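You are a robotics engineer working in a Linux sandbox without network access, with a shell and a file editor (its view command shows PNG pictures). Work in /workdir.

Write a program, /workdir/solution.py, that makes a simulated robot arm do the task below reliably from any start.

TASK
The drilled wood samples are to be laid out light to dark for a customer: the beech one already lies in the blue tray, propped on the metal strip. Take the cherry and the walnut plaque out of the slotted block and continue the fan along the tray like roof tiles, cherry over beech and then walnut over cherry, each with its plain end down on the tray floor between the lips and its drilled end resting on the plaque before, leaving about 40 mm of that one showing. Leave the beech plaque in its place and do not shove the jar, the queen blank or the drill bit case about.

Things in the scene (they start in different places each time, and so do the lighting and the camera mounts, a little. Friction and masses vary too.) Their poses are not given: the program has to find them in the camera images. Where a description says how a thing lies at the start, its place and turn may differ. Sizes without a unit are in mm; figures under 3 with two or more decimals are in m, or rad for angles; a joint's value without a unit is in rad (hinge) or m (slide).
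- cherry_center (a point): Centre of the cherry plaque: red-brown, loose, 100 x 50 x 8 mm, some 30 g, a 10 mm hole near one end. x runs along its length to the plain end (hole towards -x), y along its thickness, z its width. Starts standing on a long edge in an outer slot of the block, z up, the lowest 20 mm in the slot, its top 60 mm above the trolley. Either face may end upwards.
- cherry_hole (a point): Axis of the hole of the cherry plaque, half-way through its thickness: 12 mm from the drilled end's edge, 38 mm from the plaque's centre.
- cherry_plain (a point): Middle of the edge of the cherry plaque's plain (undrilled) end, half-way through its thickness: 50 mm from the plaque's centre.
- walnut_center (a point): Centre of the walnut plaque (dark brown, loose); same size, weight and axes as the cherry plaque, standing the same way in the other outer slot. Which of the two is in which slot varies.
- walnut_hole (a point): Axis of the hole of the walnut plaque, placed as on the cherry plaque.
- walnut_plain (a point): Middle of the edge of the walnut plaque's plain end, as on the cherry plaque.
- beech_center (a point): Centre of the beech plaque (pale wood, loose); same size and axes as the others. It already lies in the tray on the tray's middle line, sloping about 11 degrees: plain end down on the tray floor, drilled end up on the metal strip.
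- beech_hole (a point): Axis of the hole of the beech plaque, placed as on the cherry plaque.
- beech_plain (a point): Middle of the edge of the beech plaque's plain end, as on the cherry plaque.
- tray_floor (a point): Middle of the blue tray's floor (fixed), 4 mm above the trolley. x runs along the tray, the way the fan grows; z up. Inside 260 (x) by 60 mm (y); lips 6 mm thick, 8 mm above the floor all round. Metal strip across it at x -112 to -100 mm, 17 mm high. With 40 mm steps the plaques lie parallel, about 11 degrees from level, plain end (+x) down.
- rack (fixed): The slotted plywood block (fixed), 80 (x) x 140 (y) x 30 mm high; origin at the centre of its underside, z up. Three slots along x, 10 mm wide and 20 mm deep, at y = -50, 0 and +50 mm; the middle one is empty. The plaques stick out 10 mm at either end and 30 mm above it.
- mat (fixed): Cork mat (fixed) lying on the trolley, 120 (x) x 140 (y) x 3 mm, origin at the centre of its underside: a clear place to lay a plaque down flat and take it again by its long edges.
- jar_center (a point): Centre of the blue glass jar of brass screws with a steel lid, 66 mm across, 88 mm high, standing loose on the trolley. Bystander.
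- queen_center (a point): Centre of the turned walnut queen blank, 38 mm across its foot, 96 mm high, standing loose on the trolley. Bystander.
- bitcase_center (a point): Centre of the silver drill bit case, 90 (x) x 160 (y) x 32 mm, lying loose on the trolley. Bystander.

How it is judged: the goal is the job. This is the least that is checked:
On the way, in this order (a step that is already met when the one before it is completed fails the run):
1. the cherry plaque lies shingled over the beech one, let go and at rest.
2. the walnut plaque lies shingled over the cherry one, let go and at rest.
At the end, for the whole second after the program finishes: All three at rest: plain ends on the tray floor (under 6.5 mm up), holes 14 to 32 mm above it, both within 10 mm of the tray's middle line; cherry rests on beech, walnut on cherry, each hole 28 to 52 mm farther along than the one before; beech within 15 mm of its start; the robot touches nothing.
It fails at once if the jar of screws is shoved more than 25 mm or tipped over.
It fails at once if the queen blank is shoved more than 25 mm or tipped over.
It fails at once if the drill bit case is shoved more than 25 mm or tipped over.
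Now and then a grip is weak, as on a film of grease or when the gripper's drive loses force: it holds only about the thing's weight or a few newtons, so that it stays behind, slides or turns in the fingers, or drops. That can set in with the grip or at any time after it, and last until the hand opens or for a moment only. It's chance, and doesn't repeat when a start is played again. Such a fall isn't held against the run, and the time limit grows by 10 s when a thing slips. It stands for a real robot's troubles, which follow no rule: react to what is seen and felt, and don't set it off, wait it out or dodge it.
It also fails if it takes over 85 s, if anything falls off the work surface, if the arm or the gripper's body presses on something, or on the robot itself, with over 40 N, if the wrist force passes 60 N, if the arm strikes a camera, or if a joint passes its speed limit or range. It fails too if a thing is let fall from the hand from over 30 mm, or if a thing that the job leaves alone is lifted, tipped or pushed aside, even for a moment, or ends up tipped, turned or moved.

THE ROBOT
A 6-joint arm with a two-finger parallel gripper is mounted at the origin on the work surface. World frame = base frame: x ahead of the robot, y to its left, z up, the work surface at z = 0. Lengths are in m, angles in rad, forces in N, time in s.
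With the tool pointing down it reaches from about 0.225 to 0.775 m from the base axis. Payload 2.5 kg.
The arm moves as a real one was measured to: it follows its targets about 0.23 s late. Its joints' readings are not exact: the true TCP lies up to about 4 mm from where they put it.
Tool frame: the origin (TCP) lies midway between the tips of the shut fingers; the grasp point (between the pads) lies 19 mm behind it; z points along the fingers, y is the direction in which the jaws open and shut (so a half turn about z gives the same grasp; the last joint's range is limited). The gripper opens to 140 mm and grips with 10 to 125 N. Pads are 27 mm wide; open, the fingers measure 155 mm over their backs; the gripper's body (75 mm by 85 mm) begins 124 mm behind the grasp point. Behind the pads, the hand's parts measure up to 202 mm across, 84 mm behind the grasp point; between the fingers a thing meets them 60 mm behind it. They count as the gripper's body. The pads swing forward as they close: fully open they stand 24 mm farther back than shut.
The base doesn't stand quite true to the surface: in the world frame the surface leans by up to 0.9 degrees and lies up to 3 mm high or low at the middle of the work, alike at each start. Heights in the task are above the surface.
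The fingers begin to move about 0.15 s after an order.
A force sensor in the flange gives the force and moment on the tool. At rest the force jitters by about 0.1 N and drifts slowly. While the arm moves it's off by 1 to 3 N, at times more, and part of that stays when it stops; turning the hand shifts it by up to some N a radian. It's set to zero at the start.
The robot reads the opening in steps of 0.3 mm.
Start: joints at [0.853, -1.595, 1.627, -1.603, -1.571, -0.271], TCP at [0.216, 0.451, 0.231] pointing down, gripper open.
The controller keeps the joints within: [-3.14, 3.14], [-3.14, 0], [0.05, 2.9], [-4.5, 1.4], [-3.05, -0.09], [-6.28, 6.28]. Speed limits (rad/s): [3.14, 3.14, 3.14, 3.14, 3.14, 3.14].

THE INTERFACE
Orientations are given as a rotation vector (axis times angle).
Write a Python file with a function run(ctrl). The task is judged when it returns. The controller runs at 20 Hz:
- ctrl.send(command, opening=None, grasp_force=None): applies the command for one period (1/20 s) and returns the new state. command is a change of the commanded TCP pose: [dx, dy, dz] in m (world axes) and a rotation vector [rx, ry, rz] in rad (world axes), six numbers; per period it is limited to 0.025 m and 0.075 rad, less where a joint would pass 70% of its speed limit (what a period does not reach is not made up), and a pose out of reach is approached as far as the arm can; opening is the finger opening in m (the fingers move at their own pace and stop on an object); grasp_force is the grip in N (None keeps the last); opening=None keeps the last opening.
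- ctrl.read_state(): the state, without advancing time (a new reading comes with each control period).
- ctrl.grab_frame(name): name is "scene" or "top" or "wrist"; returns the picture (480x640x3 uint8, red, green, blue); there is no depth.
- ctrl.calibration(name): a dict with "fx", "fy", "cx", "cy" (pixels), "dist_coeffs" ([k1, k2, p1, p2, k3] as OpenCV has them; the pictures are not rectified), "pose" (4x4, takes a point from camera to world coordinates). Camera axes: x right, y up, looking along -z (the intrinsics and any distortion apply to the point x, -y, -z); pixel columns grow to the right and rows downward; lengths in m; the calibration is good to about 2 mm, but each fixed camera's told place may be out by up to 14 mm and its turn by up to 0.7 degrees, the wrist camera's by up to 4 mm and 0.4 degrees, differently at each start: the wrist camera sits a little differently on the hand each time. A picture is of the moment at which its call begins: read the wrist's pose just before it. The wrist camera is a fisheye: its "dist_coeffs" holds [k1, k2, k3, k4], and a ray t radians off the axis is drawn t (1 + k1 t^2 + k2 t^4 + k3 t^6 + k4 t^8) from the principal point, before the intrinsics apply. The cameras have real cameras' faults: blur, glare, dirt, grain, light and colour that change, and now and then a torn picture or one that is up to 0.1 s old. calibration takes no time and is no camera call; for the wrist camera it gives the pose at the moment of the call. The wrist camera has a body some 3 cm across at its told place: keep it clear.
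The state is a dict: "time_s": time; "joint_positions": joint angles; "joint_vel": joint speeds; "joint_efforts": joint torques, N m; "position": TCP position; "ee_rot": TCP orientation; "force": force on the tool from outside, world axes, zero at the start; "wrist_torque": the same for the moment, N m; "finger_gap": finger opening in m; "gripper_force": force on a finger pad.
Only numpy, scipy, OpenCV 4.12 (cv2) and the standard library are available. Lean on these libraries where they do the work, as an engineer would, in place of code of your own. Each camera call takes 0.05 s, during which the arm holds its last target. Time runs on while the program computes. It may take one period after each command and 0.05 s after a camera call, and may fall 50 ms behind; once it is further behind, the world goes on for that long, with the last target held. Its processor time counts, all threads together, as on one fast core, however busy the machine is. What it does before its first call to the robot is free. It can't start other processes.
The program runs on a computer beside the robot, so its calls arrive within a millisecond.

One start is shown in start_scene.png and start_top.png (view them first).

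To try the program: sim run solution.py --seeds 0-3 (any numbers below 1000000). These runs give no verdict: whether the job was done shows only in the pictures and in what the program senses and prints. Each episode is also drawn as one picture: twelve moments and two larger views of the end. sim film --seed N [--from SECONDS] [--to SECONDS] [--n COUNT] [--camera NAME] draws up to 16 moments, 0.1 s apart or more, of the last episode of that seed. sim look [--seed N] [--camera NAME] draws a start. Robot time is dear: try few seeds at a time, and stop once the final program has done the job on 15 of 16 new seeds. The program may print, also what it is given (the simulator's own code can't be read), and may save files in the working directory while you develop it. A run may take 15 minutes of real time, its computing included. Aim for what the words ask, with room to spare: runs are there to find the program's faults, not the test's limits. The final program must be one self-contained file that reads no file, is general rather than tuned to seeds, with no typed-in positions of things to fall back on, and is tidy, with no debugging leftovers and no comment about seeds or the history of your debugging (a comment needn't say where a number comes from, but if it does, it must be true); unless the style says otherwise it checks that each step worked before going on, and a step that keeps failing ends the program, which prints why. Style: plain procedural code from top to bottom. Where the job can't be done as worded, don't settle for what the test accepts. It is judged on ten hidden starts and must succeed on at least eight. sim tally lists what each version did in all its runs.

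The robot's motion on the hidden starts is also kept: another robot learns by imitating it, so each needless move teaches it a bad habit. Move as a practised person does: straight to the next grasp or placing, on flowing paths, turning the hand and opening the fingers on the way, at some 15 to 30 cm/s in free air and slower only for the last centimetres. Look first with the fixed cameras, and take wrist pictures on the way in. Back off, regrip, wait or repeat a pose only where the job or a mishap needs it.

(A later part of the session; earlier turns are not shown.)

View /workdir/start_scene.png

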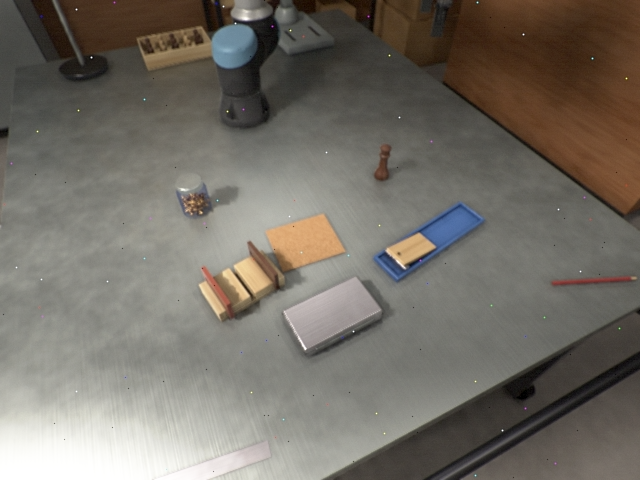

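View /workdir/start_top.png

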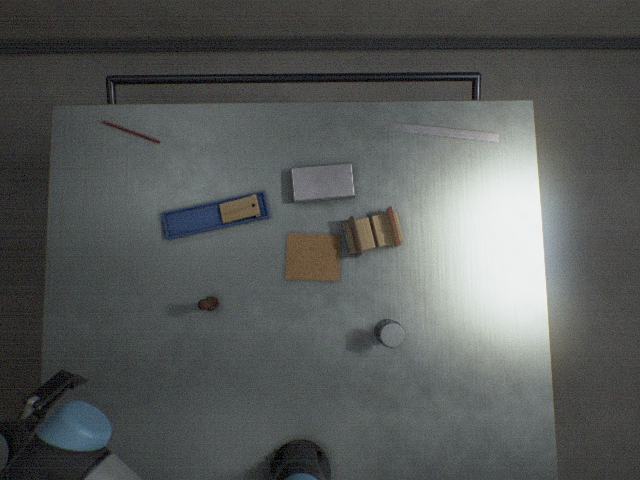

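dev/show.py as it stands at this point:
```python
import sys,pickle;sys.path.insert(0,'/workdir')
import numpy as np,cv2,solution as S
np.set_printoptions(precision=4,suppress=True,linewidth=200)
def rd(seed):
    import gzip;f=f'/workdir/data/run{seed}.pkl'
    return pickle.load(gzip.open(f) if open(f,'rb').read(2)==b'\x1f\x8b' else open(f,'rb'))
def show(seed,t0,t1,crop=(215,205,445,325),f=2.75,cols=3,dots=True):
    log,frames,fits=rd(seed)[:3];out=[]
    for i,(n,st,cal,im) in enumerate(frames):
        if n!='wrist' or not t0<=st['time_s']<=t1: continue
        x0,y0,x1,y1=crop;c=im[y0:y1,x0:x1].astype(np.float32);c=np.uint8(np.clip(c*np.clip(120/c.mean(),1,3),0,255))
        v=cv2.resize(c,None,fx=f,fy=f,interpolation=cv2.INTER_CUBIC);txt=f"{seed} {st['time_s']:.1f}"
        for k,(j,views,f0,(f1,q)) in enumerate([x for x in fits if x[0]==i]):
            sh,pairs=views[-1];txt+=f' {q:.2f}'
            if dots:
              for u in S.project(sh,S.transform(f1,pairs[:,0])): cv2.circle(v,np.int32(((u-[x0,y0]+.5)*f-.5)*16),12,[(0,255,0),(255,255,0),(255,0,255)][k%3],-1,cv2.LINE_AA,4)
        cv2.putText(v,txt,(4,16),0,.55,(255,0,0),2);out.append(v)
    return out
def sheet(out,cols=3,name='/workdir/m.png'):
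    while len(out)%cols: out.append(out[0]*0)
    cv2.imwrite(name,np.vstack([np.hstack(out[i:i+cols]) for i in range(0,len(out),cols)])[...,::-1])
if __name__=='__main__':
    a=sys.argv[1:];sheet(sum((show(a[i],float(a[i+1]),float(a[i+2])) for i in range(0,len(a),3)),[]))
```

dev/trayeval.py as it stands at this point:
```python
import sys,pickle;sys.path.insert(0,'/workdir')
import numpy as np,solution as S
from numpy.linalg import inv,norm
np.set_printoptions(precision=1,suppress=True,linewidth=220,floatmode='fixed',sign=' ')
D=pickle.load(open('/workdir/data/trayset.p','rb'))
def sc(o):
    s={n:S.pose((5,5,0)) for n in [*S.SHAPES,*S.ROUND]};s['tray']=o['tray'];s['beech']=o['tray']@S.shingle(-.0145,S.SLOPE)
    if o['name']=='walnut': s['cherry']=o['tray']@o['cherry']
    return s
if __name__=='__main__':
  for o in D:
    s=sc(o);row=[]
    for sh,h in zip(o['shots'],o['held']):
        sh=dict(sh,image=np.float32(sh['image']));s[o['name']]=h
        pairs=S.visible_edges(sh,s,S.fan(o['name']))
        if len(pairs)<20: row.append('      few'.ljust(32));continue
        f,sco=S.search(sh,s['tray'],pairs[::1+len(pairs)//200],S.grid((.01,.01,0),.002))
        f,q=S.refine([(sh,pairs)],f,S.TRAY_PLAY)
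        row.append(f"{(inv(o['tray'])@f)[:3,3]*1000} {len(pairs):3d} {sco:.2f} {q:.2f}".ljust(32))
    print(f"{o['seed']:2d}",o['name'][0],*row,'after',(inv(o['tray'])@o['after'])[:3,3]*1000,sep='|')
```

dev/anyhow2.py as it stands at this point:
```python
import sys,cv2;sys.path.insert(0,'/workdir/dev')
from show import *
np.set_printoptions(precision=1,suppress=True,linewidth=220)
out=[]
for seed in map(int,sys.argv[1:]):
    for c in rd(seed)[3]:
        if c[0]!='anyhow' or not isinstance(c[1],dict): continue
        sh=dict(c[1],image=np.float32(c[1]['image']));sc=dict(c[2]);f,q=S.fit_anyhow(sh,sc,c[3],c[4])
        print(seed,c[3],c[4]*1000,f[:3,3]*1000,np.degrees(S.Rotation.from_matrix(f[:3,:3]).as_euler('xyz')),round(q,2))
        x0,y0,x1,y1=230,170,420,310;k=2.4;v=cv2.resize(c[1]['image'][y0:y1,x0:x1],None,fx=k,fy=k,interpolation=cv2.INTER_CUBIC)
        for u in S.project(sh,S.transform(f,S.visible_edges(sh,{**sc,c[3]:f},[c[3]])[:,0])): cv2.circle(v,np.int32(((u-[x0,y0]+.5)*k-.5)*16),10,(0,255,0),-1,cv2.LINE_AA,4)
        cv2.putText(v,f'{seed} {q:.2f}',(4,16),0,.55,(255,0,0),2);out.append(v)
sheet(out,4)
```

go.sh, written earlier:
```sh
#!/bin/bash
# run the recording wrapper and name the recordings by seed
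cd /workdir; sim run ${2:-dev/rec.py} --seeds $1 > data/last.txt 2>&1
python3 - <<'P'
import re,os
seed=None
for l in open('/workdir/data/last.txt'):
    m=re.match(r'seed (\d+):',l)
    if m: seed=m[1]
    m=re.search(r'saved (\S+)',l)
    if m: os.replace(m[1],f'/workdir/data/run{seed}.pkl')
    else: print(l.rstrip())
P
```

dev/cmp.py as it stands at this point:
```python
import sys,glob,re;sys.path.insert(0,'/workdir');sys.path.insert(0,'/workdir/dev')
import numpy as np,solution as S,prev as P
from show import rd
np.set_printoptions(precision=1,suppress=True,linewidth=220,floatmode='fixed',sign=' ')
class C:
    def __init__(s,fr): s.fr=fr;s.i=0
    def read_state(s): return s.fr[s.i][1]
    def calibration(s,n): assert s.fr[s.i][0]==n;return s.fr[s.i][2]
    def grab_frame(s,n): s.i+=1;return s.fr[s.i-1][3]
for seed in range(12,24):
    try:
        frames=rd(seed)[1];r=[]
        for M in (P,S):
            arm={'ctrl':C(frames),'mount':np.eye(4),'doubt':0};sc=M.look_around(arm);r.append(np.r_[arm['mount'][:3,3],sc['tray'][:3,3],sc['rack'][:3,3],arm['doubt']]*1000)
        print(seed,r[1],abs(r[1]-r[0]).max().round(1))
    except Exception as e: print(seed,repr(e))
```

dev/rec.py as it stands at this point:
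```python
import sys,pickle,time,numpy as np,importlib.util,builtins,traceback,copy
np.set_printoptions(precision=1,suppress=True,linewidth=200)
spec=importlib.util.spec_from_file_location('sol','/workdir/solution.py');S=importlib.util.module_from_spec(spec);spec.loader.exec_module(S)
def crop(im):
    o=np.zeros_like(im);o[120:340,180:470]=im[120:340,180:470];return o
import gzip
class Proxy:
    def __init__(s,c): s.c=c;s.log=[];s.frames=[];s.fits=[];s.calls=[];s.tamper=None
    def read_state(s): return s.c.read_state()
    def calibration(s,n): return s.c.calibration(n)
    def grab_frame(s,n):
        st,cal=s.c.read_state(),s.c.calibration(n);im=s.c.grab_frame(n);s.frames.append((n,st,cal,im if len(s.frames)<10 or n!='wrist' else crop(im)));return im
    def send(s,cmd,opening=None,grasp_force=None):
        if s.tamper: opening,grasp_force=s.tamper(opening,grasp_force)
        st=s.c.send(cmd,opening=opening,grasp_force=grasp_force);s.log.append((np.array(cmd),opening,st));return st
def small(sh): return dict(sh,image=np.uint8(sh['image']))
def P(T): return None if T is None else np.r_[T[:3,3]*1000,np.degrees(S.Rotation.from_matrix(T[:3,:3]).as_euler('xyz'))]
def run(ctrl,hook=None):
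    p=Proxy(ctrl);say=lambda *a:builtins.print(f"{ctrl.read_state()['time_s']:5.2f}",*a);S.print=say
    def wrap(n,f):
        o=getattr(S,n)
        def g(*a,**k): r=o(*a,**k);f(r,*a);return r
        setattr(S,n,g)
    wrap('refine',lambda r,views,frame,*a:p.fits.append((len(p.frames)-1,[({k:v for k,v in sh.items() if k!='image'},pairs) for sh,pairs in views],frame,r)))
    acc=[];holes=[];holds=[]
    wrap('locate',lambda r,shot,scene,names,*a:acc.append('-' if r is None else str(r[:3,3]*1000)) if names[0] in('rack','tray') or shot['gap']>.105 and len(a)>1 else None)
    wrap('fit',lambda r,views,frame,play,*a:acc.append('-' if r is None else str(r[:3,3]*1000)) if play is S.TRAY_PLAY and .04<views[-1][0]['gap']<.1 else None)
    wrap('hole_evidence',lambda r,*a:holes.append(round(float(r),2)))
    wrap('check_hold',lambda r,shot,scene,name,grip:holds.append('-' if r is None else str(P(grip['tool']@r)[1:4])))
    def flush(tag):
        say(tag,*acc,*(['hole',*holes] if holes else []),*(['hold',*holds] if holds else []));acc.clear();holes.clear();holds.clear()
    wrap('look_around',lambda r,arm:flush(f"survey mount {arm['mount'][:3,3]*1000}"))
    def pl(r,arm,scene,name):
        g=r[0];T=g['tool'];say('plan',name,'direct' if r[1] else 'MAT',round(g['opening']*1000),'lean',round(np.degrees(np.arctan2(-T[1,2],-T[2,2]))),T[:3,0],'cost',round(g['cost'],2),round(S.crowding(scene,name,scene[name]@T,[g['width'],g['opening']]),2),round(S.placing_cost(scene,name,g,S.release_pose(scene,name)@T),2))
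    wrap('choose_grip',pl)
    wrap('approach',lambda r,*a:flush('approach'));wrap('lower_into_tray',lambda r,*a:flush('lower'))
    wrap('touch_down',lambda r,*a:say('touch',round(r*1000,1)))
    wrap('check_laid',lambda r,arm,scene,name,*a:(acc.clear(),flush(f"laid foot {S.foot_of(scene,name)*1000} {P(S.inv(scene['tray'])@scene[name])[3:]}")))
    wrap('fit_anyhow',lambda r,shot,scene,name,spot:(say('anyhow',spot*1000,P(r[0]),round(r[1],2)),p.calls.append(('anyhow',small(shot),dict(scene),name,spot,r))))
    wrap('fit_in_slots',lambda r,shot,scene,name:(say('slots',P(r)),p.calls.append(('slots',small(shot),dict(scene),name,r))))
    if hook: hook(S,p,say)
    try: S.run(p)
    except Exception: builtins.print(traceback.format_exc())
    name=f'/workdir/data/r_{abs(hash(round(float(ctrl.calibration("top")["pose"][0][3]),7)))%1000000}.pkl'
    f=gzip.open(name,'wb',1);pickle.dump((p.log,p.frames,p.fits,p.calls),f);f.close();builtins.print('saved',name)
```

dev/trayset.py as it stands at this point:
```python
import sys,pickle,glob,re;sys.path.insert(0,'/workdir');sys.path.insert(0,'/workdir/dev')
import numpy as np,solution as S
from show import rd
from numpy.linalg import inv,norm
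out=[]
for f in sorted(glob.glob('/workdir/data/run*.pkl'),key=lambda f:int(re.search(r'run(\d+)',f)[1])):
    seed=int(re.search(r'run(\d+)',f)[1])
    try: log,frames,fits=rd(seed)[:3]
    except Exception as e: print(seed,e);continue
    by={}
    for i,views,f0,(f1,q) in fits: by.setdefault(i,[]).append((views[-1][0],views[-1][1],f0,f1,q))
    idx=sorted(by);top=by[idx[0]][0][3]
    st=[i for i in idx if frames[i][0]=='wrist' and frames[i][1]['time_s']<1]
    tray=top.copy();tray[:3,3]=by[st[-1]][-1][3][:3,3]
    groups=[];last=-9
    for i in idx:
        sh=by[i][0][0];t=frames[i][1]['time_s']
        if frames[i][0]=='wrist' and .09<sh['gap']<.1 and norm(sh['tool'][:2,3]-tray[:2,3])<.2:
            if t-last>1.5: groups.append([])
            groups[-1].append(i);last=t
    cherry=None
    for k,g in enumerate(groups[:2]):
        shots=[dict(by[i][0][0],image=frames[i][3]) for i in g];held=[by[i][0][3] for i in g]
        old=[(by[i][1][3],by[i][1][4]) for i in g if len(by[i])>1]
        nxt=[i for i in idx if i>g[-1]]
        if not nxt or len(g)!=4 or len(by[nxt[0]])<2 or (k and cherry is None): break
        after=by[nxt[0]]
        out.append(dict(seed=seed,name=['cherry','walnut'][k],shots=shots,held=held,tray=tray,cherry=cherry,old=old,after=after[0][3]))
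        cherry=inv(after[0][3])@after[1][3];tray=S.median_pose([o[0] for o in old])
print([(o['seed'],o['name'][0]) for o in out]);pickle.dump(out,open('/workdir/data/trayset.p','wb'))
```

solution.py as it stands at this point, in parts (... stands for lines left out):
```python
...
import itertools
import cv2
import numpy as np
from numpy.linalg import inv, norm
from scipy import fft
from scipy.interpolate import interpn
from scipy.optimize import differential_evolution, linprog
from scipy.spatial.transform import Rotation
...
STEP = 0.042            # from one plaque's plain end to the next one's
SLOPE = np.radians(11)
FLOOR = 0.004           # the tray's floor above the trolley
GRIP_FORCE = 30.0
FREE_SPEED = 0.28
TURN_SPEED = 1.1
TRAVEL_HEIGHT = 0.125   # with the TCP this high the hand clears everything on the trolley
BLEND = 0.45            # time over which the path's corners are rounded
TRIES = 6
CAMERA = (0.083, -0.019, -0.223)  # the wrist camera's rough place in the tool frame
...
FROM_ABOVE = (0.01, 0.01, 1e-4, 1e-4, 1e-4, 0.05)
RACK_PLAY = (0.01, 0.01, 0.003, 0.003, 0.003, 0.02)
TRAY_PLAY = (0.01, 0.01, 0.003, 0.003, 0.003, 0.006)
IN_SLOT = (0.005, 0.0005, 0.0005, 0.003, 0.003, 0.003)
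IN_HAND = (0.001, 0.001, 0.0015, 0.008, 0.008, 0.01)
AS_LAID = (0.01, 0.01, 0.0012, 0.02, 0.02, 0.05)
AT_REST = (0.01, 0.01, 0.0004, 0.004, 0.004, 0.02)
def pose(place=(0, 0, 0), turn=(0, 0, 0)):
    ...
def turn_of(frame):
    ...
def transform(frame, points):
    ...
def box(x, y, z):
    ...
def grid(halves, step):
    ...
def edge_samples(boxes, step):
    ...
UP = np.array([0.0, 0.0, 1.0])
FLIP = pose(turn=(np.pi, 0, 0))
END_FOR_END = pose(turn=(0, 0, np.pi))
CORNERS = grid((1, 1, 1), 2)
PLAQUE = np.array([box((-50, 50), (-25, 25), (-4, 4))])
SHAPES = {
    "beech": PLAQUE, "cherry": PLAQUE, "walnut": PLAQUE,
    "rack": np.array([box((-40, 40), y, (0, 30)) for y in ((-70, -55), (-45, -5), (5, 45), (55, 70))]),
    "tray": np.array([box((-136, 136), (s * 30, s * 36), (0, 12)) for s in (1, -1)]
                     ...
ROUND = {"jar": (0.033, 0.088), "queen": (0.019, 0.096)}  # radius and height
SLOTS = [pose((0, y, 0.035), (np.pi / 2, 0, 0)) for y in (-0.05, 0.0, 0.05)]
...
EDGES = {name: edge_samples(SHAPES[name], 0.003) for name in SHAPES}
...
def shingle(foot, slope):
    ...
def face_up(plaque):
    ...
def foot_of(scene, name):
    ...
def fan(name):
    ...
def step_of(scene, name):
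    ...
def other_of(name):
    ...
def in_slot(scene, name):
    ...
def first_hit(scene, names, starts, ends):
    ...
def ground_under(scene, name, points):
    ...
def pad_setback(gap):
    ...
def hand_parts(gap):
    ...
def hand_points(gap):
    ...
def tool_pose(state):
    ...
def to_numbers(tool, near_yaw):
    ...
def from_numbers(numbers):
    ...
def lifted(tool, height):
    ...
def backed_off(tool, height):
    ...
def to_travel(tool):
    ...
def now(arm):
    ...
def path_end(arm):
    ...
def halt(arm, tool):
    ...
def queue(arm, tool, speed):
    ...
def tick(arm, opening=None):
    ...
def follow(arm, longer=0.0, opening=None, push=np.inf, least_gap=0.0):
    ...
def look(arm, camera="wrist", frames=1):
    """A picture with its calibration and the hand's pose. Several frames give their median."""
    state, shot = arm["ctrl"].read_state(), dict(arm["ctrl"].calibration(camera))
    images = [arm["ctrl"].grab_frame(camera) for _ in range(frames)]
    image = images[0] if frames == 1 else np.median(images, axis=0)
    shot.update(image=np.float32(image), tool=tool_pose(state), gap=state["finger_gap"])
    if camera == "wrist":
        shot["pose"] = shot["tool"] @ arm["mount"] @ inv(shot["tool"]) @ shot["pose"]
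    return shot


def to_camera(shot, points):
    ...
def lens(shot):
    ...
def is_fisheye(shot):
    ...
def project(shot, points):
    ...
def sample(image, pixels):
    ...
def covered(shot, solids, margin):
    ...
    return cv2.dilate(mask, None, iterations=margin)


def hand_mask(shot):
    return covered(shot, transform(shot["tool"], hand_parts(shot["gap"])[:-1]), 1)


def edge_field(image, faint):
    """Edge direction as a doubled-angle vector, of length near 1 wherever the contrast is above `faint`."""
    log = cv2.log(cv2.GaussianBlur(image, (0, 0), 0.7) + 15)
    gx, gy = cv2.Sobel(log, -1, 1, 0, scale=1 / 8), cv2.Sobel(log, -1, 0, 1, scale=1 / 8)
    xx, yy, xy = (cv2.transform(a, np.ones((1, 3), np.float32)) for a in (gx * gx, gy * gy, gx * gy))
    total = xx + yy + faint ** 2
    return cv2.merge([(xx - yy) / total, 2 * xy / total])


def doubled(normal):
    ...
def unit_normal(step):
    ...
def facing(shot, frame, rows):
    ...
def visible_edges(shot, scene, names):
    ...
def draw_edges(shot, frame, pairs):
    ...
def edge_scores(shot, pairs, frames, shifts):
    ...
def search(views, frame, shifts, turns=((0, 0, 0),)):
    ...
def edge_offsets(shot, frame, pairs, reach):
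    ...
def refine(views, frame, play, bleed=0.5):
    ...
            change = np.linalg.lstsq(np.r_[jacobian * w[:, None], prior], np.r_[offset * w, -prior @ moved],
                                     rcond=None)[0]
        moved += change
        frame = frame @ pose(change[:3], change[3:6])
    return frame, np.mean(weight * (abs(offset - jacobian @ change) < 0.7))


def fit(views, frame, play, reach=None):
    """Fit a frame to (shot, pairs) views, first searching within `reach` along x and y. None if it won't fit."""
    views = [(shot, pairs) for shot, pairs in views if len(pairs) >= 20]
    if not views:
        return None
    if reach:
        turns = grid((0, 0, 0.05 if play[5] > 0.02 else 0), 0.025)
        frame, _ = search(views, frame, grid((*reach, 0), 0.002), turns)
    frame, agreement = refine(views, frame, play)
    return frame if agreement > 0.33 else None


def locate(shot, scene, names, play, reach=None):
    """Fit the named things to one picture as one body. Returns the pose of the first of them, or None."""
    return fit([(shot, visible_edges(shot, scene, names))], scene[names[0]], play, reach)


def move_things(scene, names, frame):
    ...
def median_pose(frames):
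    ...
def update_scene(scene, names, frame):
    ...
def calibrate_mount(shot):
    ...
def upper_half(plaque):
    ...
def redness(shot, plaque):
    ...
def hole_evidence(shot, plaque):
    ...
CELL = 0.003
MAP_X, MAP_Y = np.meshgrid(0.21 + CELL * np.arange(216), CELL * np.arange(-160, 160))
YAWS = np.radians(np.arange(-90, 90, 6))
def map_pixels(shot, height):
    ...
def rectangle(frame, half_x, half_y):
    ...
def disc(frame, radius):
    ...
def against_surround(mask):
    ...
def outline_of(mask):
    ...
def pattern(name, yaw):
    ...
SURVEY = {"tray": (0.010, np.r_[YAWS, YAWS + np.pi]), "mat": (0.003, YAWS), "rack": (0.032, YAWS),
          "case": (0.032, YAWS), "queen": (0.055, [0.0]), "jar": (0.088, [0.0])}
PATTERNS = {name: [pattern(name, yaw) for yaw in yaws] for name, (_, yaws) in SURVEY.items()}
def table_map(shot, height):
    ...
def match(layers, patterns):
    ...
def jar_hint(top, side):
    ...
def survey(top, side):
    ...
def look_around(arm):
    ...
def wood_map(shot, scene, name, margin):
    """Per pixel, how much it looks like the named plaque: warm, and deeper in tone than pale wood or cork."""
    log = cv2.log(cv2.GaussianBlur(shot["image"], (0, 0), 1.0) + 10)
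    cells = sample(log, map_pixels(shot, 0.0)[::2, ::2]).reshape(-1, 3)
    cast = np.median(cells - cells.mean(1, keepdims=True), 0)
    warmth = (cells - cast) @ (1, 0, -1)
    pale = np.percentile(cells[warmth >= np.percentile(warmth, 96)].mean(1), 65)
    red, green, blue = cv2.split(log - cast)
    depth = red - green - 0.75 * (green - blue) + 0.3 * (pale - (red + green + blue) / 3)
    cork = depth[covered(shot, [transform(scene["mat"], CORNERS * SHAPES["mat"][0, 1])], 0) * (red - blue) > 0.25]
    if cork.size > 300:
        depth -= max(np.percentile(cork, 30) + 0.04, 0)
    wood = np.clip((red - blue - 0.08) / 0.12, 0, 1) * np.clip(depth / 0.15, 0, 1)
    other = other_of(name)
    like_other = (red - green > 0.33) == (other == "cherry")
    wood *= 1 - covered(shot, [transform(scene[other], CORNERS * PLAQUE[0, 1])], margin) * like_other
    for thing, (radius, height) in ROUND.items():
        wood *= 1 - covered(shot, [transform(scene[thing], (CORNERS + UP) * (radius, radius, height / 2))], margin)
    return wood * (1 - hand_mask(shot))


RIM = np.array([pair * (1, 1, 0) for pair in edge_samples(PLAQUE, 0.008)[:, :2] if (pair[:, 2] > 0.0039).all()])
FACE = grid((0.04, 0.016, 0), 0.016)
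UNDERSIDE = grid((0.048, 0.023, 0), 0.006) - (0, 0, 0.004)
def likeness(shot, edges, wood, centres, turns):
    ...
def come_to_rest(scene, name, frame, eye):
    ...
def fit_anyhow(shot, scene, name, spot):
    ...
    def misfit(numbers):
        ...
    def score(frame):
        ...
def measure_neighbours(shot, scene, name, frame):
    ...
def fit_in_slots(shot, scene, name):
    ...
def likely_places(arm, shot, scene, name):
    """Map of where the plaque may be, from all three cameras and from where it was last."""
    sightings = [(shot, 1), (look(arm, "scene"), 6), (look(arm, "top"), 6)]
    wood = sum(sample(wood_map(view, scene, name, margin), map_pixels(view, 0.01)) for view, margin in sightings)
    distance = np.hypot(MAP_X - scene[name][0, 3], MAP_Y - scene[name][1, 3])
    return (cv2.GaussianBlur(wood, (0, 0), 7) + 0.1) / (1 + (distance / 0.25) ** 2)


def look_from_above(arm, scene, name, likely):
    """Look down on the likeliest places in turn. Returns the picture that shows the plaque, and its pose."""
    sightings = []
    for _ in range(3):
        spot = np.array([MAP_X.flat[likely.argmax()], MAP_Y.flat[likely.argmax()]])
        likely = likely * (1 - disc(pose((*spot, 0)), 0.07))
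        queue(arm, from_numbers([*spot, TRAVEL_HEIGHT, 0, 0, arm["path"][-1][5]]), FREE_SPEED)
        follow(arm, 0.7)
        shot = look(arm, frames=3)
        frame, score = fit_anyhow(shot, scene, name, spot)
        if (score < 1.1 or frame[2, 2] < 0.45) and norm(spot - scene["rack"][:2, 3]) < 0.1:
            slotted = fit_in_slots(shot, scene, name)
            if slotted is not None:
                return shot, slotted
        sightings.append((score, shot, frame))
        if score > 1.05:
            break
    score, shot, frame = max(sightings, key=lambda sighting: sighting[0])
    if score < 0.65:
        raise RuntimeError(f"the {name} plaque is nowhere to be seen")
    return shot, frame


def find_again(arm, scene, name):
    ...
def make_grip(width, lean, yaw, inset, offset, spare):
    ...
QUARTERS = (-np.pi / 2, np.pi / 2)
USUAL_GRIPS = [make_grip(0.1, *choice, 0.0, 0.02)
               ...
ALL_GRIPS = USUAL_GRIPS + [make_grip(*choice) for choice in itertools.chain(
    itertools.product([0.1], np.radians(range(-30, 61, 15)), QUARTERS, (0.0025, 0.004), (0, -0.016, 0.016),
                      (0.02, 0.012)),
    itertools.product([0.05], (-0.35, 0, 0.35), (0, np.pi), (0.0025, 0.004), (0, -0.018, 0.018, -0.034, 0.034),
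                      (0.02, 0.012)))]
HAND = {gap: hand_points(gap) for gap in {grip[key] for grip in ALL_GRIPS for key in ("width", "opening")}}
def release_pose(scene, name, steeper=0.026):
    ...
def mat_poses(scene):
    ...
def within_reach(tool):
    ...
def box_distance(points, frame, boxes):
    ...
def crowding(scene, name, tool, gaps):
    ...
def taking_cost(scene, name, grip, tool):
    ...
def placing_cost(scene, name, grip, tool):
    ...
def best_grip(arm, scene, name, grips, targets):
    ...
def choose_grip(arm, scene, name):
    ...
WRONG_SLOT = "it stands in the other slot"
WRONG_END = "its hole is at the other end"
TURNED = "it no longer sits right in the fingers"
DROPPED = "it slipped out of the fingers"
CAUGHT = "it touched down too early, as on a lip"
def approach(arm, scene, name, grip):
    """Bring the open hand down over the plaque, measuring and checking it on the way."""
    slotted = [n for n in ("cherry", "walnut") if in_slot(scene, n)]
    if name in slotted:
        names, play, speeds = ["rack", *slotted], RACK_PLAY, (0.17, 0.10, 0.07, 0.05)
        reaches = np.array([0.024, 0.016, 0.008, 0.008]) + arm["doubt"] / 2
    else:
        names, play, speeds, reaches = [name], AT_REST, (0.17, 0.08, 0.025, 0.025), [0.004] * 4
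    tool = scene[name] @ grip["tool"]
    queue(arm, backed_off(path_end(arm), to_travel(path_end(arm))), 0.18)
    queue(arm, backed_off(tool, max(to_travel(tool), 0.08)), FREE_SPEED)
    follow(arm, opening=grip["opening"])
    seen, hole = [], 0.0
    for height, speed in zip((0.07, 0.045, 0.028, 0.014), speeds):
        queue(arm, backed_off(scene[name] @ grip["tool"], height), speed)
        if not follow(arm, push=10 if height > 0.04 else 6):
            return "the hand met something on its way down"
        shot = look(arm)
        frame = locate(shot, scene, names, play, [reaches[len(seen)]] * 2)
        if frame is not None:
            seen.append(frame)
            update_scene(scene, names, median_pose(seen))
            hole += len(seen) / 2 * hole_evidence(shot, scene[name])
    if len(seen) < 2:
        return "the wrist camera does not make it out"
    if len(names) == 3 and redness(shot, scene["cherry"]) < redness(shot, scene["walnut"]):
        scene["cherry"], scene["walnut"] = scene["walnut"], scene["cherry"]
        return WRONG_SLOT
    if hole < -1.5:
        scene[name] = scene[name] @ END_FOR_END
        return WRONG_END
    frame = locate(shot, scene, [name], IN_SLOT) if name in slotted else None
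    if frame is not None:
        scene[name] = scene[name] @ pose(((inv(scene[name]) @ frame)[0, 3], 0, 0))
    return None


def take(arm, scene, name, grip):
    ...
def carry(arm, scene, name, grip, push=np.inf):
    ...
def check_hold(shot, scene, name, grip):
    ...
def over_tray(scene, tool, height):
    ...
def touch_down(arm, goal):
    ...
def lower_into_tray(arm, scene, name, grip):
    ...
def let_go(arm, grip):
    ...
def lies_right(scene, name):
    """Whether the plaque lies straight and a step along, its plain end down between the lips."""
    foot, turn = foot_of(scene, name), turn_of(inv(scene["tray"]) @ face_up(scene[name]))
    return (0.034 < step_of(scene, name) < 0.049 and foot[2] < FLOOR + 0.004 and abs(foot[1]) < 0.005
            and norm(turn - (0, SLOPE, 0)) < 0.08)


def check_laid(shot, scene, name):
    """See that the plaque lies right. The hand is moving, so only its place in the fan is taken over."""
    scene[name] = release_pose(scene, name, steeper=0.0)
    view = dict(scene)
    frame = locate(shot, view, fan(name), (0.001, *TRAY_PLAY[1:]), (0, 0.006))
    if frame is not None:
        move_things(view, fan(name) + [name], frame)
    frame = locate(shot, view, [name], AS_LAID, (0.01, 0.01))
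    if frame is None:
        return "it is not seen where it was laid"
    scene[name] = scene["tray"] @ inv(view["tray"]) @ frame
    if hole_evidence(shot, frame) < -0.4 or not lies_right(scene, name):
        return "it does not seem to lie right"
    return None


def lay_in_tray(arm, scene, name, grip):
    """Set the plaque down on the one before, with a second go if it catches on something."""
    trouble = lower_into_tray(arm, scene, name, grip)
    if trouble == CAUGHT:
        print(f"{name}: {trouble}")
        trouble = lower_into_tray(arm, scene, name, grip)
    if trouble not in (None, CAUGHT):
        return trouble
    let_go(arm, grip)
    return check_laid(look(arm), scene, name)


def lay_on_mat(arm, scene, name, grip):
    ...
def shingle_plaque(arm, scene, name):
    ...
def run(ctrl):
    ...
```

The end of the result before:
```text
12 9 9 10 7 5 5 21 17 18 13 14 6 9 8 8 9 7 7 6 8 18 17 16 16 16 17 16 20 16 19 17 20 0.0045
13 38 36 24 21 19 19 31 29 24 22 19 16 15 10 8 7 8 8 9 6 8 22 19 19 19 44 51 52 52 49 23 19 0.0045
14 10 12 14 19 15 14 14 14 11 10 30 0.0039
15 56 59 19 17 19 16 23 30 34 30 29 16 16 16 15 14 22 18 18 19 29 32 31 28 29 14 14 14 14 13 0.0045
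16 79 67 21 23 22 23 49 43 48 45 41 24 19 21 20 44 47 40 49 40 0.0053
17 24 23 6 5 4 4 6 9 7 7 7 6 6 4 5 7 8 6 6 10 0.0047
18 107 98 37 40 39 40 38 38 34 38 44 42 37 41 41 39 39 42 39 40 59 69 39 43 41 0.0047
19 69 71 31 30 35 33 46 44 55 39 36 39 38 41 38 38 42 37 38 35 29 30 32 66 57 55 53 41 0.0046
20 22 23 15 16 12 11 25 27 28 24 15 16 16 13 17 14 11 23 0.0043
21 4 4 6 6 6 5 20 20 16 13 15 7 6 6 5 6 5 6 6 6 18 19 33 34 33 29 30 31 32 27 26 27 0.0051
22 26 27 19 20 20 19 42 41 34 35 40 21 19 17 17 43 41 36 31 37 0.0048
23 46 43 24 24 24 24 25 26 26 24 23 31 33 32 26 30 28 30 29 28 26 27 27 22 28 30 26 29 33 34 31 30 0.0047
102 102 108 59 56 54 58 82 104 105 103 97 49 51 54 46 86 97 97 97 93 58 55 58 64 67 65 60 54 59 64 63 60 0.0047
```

```bash
cd /workdir && cp solution.py dev/prev.py && python3 - <<'E'
s=open('solution.py').read()
def rep(a,b):
    global s
    assert s.count(a)==1,(s.count(a),a)
    s=s.replace(a,b)
rep('''@ inv(shot["tool"]) @ shot["pose"]
    return shot
''','''@ inv(shot["tool"]) @ shot["pose"]
        shot["image"] = unveiled(shot)
    return shot
''')
rep('''def edge_field(''','''def unveiled(shot):
    """A wrist picture rid of the veil that glare lays over it, going by how pale the black fingers look."""
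    fingers = np.float32(covered(shot, transform(shot["tool"], hand_parts(shot["gap"])[:8]), 0)[2::4, 2::4, None])
    dark = cv2.erode(cv2.resize(shot["image"], None, fx=0.25, fy=0.25, interpolation=cv2.INTER_AREA), np.ones((7, 7)))
    usual = np.median(dark[fingers[..., 0] > 0], 0)
    level = ((cv2.GaussianBlur(dark * fingers, (0, 0), 8) + 0.01 * usual)
             / (cv2.GaussianBlur(fingers, (0, 0), 8)[..., None] + 0.01))
    veil = cv2.resize(np.clip(level - 25, 0, 160), None, fx=4, fy=4)
    return np.maximum(shot["image"] - veil, 0) * 255 / (255 - veil)


def edge_field(''')
open('solution.py','w').write(s)
E
cat > dev/haze2.py <<'E'
import sys,time;sys.path.insert(0,'/workdir/dev')
from show import *
out=[]
for seed in [16,18,19,22,23,102]:
    log,frames,fits=rd(seed)[:3];row=[]
    for i,views,f0,(f1,q) in fits:
        if frames[i][0]!='wrist' or len(views)>1 or frames[i][1]['time_s']>30: continue
        sh=dict(views[0][0],image=np.float32(frames[i][3]));t=time.time();sh2=dict(sh,image=S.unveiled(sh));t=time.time()-t
        a=S.refine([(sh,views[0][1])],f0,S.AS_LAID)[1];b=S.refine([(sh2,views[0][1])],f0,S.AS_LAID)[1];row.append(f'{a*100:.0f}>{b*100:.0f}')
    print(seed,*row,round(t,4))
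fr=rd(102);fits=fr[2]
for tt in (21.3,):
    i,views,*_=[f for f in fits if abs(fr[1][f[0]][1]['time_s']-tt)<.1][0];sh=dict(views[0][0],image=np.float32(fr[1][i][3]))
    for im in (sh['image'],S.unveiled(sh)): out.append(cv2.resize(np.uint8(im[205:325,215:445]),None,fx=2.75,fy=2.75,interpolation=cv2.INTER_CUBIC))
    out.append(out[0]*0)
for c in [c for c in fr[3] if c[0]=='anyhow'][:2]:
    sh=dict(c[1],image=np.float32(c[1]['image']));sh['image']=S.unveiled(sh);w=S.wood_map(sh,c[2],c[3],1)
    for im in (c[1]['image'],np.uint8(sh['image']),np.uint8(np.dstack([w*255]*3))): out.append(cv2.resize(im[185:305,215:445],None,fx=2.75,fy=2.75,interpolation=cv2.INTER_CUBIC))
    f,q=S.fit_anyhow(sh,dict(c[2]),c[3],c[4]);print(f[:3,3],q)
    for p in (S.transform(c[2]['tray']@S.shingle(.07,S.SLOPE),S.FACE),S.transform(c[2]['cherry'],S.grid((.005,.02,0),.005)-(.02,0,0))):
        print(np.median(np.log(S.sample(sh['image'],S.project(sh,p[None]))[0]+10),0))
sheet(out)
E
python3 dev/haze2.py; python3 dev/cmp.py
```

View /workdir/m.png

```text
16 91>96 58>63 44>44 35>35 53>53 50>50 43>43 64>66 67>69 67>69 78>79 67>70 67>69 61>63 62>65 47>50 36>36 64>64 59>59 72>72 50>50 75>77 50>52 80>82 49>53 71>75 67>70 67>72 65>70 47>48 0.0212
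18 82>90 51>62 43>46 51>54 56>61 54>59 50>57 78>79 65>67 71>74 72>73 68>71 71>75 72>77 61>63 70>72 70>71 74>74 91>94 11>10 37>39 72>76 77>79 68>71 66>69 72>74 88>91 61>68 31>42 60>73 69>75 73>81 65>69 69>75 0.0137
19 93>96 61>65 48>48 50>49 63>64 72>71 60>60 87>89 61>64 87>90 57>60 65>67 76>83 73>77 73>76 73>76 63>67 48>51 53>55 47>50 52>56 58>61 43>46 52>56 33>35 62>62 64>64 76>77 96>96 73>78 44>48 73>78 66>71 79>85 0.0103
22 96>96 61>61 49>49 56>56 60>60 78>78 83>83 77>79 80>81 71>73 67>68 66>68 72>73 92>92 49>49 57>57 66>66 73>73 65>65 62>65 71>73 67>69 89>90 91>92 81>82 76>77 0.0116
23 91>93 30>35 47>48 62>62 66>66 79>79 58>58 78>78 76>76 75>75 70>70 71>71 66>67 57>57 68>68 85>85 64>64 83>83 70>70 78>78 56>57 69>69 55>56 58>59 67>67 69>70 77>77 81>81 76>76 78>78 69>69 61>62 59>62 60>60 64>64 66>66 0.0132
102 91>97 49>62 30>35 29>34 53>59 58>64 42>46 70>80 55>61 70>84 63>78 65>82 53>66 44>63 44>50 49>51 58>62 61>64 50>55 50>63 63>74 47>59 42>55 44>57 33>44 29>42 40>51 33>41 61>69 36>42 38>47 29>41 32>39 33>40 0.0119
[0.5516 0.2691 0.0174] 0.7702067771724218
[4.5937 4.4914 4.5135]
[4.871  4.546  4.5712]
[0.5521 0.2549 0.0235] 1.2173550755338676
[4.4637 4.2875 4.2011]
[4.8401 4.5068 4.5504]
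12 [  -2.5    1.3    1.5  602.9  265.3   -0.0  518.5 -243.9   -0.0    0.0] 0.0
13 [  -0.9   -1.5    1.1  646.5  254.5    0.0  502.6 -225.6    0.0    0.0] 0.0
14 [   0.3    0.2   -0.1  627.8  293.6    0.0  537.3 -207.4   -0.0    0.0] 0.0
15 [  -1.4    4.5    2.0  644.8  253.2    0.8  567.3 -229.2    0.8    0.0] 0.7
16 [   1.0    1.3    1.6  598.6  253.6    1.4  518.5 -238.2    1.4    0.0] 0.0
17 [  -3.3    1.0    2.4  638.1  204.4    1.8  495.8 -291.9    1.8    0.0] 0.0
18 [   1.2    0.2    2.1  549.4  207.3    1.2  584.2 -230.1    1.2    0.0] 0.4
19 [  -0.5    3.0   -0.1  527.7  256.0    0.6  563.4 -237.7    0.6    0.0] 0.2
20 [  -1.0    0.5    0.5  553.4  170.3    1.5  582.5 -267.0    1.5    0.0] 0.0
21 [  -2.5    0.5    0.7  598.8  272.2    1.7  630.7 -212.1    1.7    0.0] 0.0
22 [   0.1    0.1   -2.2  599.7  212.1    1.8  594.3 -204.0    1.8    0.0] 0.0
23 [   0.0    0.4    3.5  555.7  224.0    0.0  604.4 -214.7    0.0    0.0] 0.0
```

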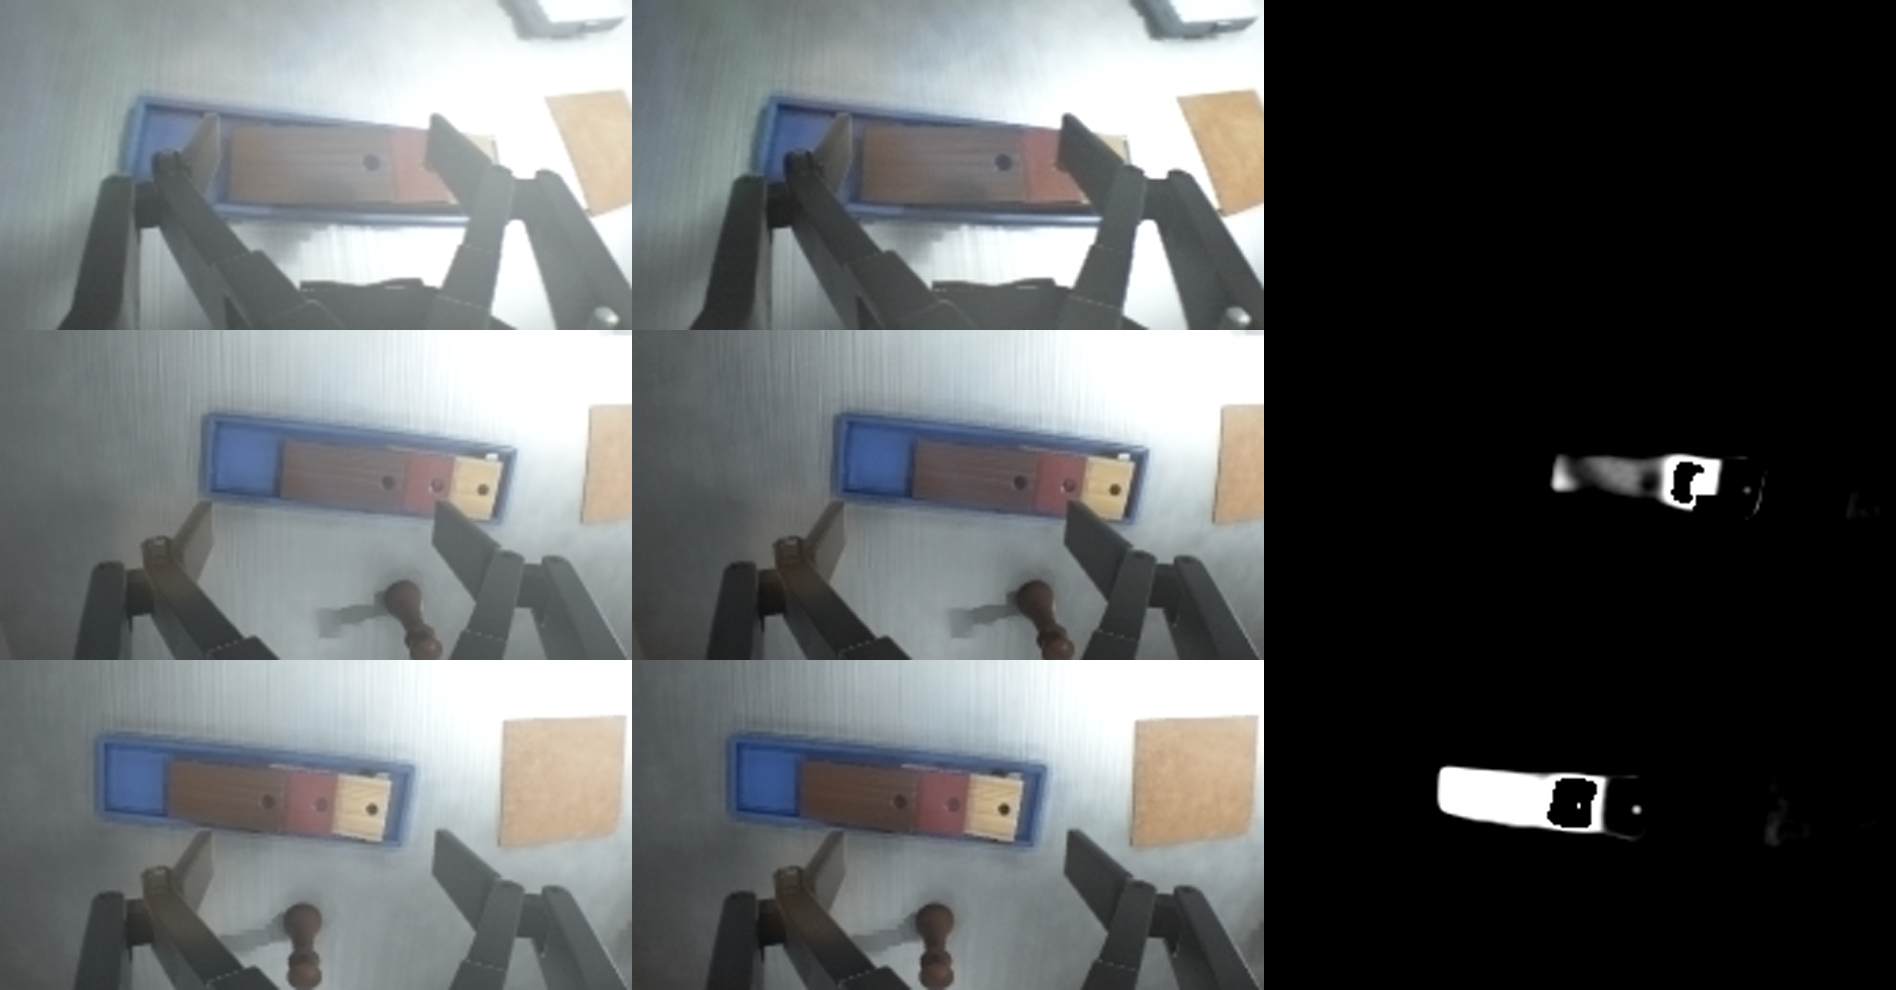

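```bash
cd /workdir && python3 - <<'E'
s=open('solution.py').read()
def rep(a,b):
    global s
    assert s.count(a)==1,(s.count(a),a)
    s=s.replace(a,b)
def between(a,b,new):
    global s
    i=s.index(a);j=s.index(b,i);s=s[:i]+new+s[j:]
rep('''def fit(views, frame, play, reach=None):
    """Fit a frame to (shot, pairs) views, first searching within `reach` along x and y. None if it won't fit."""''','''def fit(views, frame, play, reach=None, least=0.33):
    """Fit a frame to (shot, pairs) views, first searching within `reach` along x and y.

    Returns None unless the share of edges that agree is above `least`.
    """''')
rep("return frame if agreement > 0.33 else None","return frame if agreement > least else None")
rep("def locate(shot, scene, names, play, reach=None):","def locate(shot, scene, names, play, reach=None, least=0.33):")
rep("scene[names[0]], play, reach)","scene[names[0]], play, reach, least)")
rep("frame = locate(shot, scene, names, play, [reaches[len(seen)]] * 2)","frame = locate(shot, scene, names, play, [reaches[len(seen)]] * 2, 0.33 if name in slotted else 0.24)")
rep("(red - blue - 0.08) / 0.12","(red - blue - 0.05) / 0.12")
rep("red - green > 0.33","red - green > 0.3")
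rep('''def look_from_above(arm, scene, name, likely):''','''def look_down_on(arm, spot):
    """Stop with the hand upright over a spot, and take a steady picture."""
    queue(arm, from_numbers([*spot, TRAVEL_HEIGHT, 0, 0, arm["path"][-1][5]]), FREE_SPEED)
    follow(arm, 0.7)
    return look(arm, frames=3)


def look_from_above(arm, scene, name, likely):''')
rep('''        queue(arm, from_numbers([*spot, TRAVEL_HEIGHT, 0, 0, arm["path"][-1][5]]), FREE_SPEED)
        follow(arm, 0.7)
        shot = look(arm, frames=3)
        frame, score = fit_anyhow(shot, scene, name, spot)
''','''        shot = look_down_on(arm, spot)
        frame, score = fit_anyhow(shot, scene, name, spot)
        if score > 0.65 and abs(frame[:2, 3] - spot).max() > 0.04:
            frame, score = fit_anyhow(shot, scene, name, frame[:2, 3])
''')
between('def check_laid','def lay_in_tray','''def seen_laid(shot, scene, name):
    """Whether the plaque is seen to lie right. The hand may be moving: only its place in the fan is taken over.

    Dark wood shows faint edges against the tray, so a weak fit will do if the hole shows where it says.
    """
    scene[name] = release_pose(scene, name, steeper=0.0)
    view = dict(scene)
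    frame = locate(shot, view, fan(name), (0.001, *TRAY_PLAY[1:]), (0, 0.006))
    if frame is not None:
        move_things(view, fan(name) + [name], frame)
    frame = locate(shot, view, [name], AS_LAID, (0.01, 0.01), least=0.15)
    if frame is None or hole_evidence(shot, frame) < 0.35:
        return False
    scene[name] = scene["tray"] @ inv(view["tray"]) @ frame
    return lies_right(scene, name)


''')
rep('''    return check_laid(look(arm), scene, name)
''','''    if seen_laid(look(arm), scene, name) or seen_laid(look_down_on(arm, scene[name][:2, 3]), scene, name):
        return None
    return "it does not seem to lie right"
''')
open('solution.py','w').write(s)
s=open('dev/rec.py').read()
s=s.replace("wrap('check_laid',lambda r,arm,scene,name,*a:(acc.clear(),flush(f\"laid foot","wrap('seen_laid',lambda r,arm,scene,name,*a:(acc.clear(),flush(f\"laid {r} q {p.fits[-2][3][1]:.2f} {p.fits[-1][3][1]:.2f} foot")
open('dev/rec.py','w').write(s)
E
sed -i 's/nxt=\[i for i in idx if i>g\[-1\]\]/nxt=[i for i in idx if i>g[-1]]/; s/after=after\[0\]\[3\]))/after=after[0][3],ashot=dict(after[0][0],image=frames[nxt[0]][3])))/; s/old=\[(by\[i\]\[1\]\[3\],by\[i\]\[1\]\[4\]) for i in g if len(by\[i\])>1\]/old=[(by[i][1][3],by[i][1][4]) for i in g if len(by[i])>1] or [(tray,0)]/' dev/trayset.py && python3 dev/trayset.py
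cat > dev/laid.py <<'E'
import sys;sys.path.insert(0,'/workdir/dev')
from trayeval import *
Q=[];H=[];rf,he=S.refine,S.hole_evidence
S.refine=lambda *a,**k:(r:=rf(*a,**k),Q.append(r[1]))[0];S.hole_evidence=lambda *a:(r:=he(*a),H.append(r))[0]
for o in D:
    if o['seed'] in (0,1,2,3,5,13,14): continue
    o=dict(o,tray=S.median_pose([x[0] for x in o['old']]));s=sc(o);sh=dict(o['ashot'],image=np.float32(o['ashot']['image']));sh['image']=S.unveiled(sh);n=o['name']
    H.append(9);r=S.seen_laid(sh,s,n);txt=f"{o['seed']:3d} {n[0]} {r!s:5} q {Q[-2]:.2f} {Q[-1]:.2f} hole {H[-1]:.2f} {S.foot_of(s,n)*1000} {np.degrees(S.turn_of(inv(s['tray'])@s[n]))}"
    if n=='cherry': H.append(9);r=S.seen_laid(sh,s,'walnut');txt+=f'   absent walnut: {r} {Q[-1]:.2f} {H[-1]:.2f}'
    print(txt)
E
python3 dev/laid.py
```

```text
[(0, 'c'), (0, 'w'), (1, 'c'), (1, 'w'), (2, 'c'), (2, 'w'), (3, 'c'), (3, 'w'), (4, 'c'), (4, 'w'), (5, 'c'), (5, 'w'), (6, 'c'), (6, 'w'), (7, 'c'), (7, 'w'), (8, 'c'), (8, 'w'), (9, 'c'), (9, 'w'), (10, 'c'), (10, 'w'), (11, 'c'), (11, 'w'), (12, 'c'), (13, 'c'), (14, 'c'), (15, 'c'), (15, 'w'), (16, 'c'), (16, 'w'), (17, 'c'), (17, 'w'), (18, 'c'), (18, 'w'), (21, 'c'), (22, 'c'), (22, 'w'), (23, 'c'), (23, 'w'), (102, 'c'), (102, 'w')]
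  4 c True  q 0.53 0.66 hole 2.65 [ 27.9   1.8   3.6] [-0.3 11.0 -0.1]   absent walnut: False 0.38 -3.18
  4 w True  q 0.51 0.66 hole 2.63 [ 70.9   1.9   4.1] [  0.1  10.9   0.2]
  6 c True  q 0.64 0.76 hole 0.87 [ 28.0   1.6   4.1] [-0.1 10.9 -0.5]   absent walnut: False 0.61 -1.19
  6 w True  q 0.61 0.73 hole 1.76 [71.3 -0.3  4.0] [-0.6 11.1 -1.0]
  7 c True  q 0.54 0.65 hole 2.69 [ 26.4   0.8   4.2] [-0.5 11.2 -0.3]   absent walnut: False 0.44 -1.38
  7 w True  q 0.42 0.49 hole 2.22 [ 69.0   4.2   4.1] [-0.2 11.1  1.6]
  8 c True  q 0.66 0.66 hole 2.74 [27.6 -0.6  4.2] [-0.6 10.9 -1.8]   absent walnut: False 0.48 -2.22
  8 w True  q 0.73 0.62 hole 2.80 [ 68.7   1.1   4.8] [-0.6 10.8 -1.3]
  9 c True  q 0.72 0.65 hole 1.47 [ 27.5   0.1   4.4] [-0.3 11.0  0.1]   absent walnut: False 0.44 -1.33
  9 w True  q 0.63 0.39 hole 1.72 [68.8 -0.2  4.2] [-0.5 11.1 -0.1]
 10 c True  q 0.62 0.62 hole 2.04 [28.1 -2.6  4.0] [-0.4 10.6 -1.5]   absent walnut: False 0.44 -1.32
 10 w True  q 0.64 0.60 hole 2.31 [ 71.1   2.7   3.5] [  0.3  11.0   0.4]
 11 c True  q 0.63 0.71 hole 1.41 [ 27.8   0.3   3.7] [  0.3  11.0   1.1]   absent walnut: False 0.43 -0.16
 11 w True  q 0.50 0.53 hole 1.61 [69.5 -0.6  3.7] [ 0.1 11.1 -0.3]
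 12 c True  q 0.56 0.40 hole 2.71 [ 28.5   3.1   3.8] [  0.3  11.0   2.5]   absent walnut: True 0.48 2.63
 15 c True  q 0.47 0.59 hole 1.30 [27.8 -0.4  3.8] [  0.3  11.0   0.6]   absent walnut: False 0.47 -0.10
 15 w True  q 0.59 0.48 hole 0.75 [70.2 -0.7  3.8] [-0.1 11.1 -0.4]
 16 c True  q 0.67 0.49 hole 2.35 [27.8 -1.5  3.5] [-0.2 11.2 -0.5]   absent walnut: False 0.39 -1.40
 16 w True  q 0.70 0.48 hole 2.30 [ 69.2   2.0   4.3] [-0.0 11.2 -0.2]
 17 c True  q 0.62 0.64 hole 1.41 [ 28.7   1.9   3.7] [-0.3 11.0 -0.2]   absent walnut: False 0.36 -1.64
 17 w True  q 0.64 0.45 hole 1.78 [ 73.3   2.6   3.6] [-0.2 11.1  1.7]
 18 c True  q 0.72 0.77 hole 1.86 [ 28.0   0.2   3.9] [-0.5 11.0 -1.1]   absent walnut: False 0.39 -1.88
 18 w True  q 0.68 0.75 hole 1.91 [69.1 -1.8  4.3] [-0.0 11.1 -0.7]
 21 c True  q 0.65 0.74 hole 3.01 [ 27.2   1.3   4.2] [-0.5 11.0 -0.4]   absent walnut: False 0.55 -1.83
 22 c True  q 0.76 0.93 hole 2.11 [ 27.7   0.7   3.9] [-0.5 11.1 -0.3]   absent walnut: False 0.46 -1.71
 22 w True  q 0.76 0.78 hole 1.06 [ 69.3   0.2   4.4] [-0.6 11.1 -0.4]
 23 c False q 0.49 0.69 hole -2.75 [27.5 -0.0  4.0] [ 0.0 11.0 -0.0]   absent walnut: False 0.33 -1.33
 23 w False q 0.54 0.44 hole -1.74 [69.5 -0.0  4.0] [ 0.0 11.0 -0.0]
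102 c True  q 0.65 0.63 hole 1.64 [ 27.6   0.0   4.1] [-0.4 10.9 -0.1]   absent walnut: False 0.45 -1.59
102 w True  q 0.42 0.45 hole 1.70 [ 70.0   4.1   3.9] [-0.0 11.1  1.9]
```

```bash
cd /workdir && python3 dev/anyhow2.py 12 15 19 20 21; dev/go.sh 102
```

```text
12 cherry [ 501. -219.] [ 496.1 -229.6   36.5] [-0.  -0.1 -0.8] 1.74
12 walnut [ 537. -132.] [ 534.2 -143.9    4.8] [  0.    0.  -17.2] 1.63
12 walnut [579. -15.] [611.8  -0.8   7.5] [-0.  0. 95.] 0.36
12 walnut [585.  12.] [584.6  19.3   7.5] [-0. -0.  6.] 0.33
12 walnut [570. -42.] [ 509.2 -100.     7.2] [-2.5 -1.  73.6] 0.45
12 walnut [ 531. -132.] [ 521.4 -136.     5.2] [  0.    0.  -16.8] 1.64
15 cherry [ 570. -201.] [ 580.  -206.9   36.5] [-0.1  0.  -3.6] 1.7
15 walnut [ 582. -198.] [ 599.  -205.8   34.9] [-0.1 -0.  -7.7] 1.7
19 cherry [531. 249.] [531.9 231.2  16.1] [-0.4 11.  76.2] 1.78
19 walnut [528. 294.] [537.  278.6  16.1] [-0.1 10.7 77.3] 1.65
20 cherry [552. 159.] [552.5 147.6  18.2] [  0.3 -11.  -91. ] 1.83
20 walnut [558. 195.] [555.5 191.   20.4] [-0.7 11.  83.4] 1.59
21 walnut [639. -21.] [639.7 -10.    7.8] [ 0.  -0.  89.9] 1.92
seed 102: ran (23.32 s, 0.27 s of it while the program computed)
  peaks (forces smoothed over 0.04 s; joint_speed as a share of its limit): {'wrist_N': 18.12, 'joint_speed': 0.5}
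  printed:
     0.64 survey mount [-3.1  1.  -3.8] [561.2 260.9   0. ] [ 542.4 -295.7    0. ] [554.6 247.2  -0.2]
     0.64 plan cherry direct 120 lean 35 [ 0.  -0.8  0.6] cost 0.0 0 0
     4.64 approach [ 527.6 -303.6    2.5] - [ 527.4 -304.7    1.5] [ 527.5 -304.4    1.6] hole 1.15 1.4 1.01
    10.34 touch 1.8
    10.34 lower [550.9 248.1  -0.4] [551.4 248.5  -0.9] [551.5 248.5  -1.3] [551.8 248.4  -1.2] hold [-0.1 -0.  -0.5] [-0.2 -0.  -0.3] [-0.3 -0.3 -0.5] [-0.2 -0.  -0.6]
    11.14 laid True q 0.67 0.67 foot [27.6  0.1  4.1] [-0.4 10.9 -0.5] hole 1.67
    11.14 cherry laid, 42 mm along from the beech
    11.14 plan walnut direct 120 lean 45 [ 0.  -0.7  0.7] cost 0.0 0 0
    14.39 approach [ 526.6 -301.8   -1.4] [ 526.9 -303.2    0.6] [ 526.9 -302.5    0.1] [ 527.  -303.7    1.1] hole 0.56 1.63 1.25 0.93
    20.49 touch 0.6
    20.49 lower [551.8 246.6  -0.8] [552.1 248.   -0.4] [552.3 248.4   1. ] [552.4 248.4  -0.1] hold [ 0.5  0.4 -1. ] [ 0.4  0.3 -0.6] [ 0.3  0.1 -0.5] [ 0.6  0.3 -1.1]
    21.29 laid True q 0.42 0.46 foot [69.8  4.1  4.1] [ 0.2 11.   2.3] hole 1.84
    21.29 walnut laid, 42 mm along from the cherry
seed 102 drawn, picture: /workdir/pics/film_54_102.png
1 run
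```

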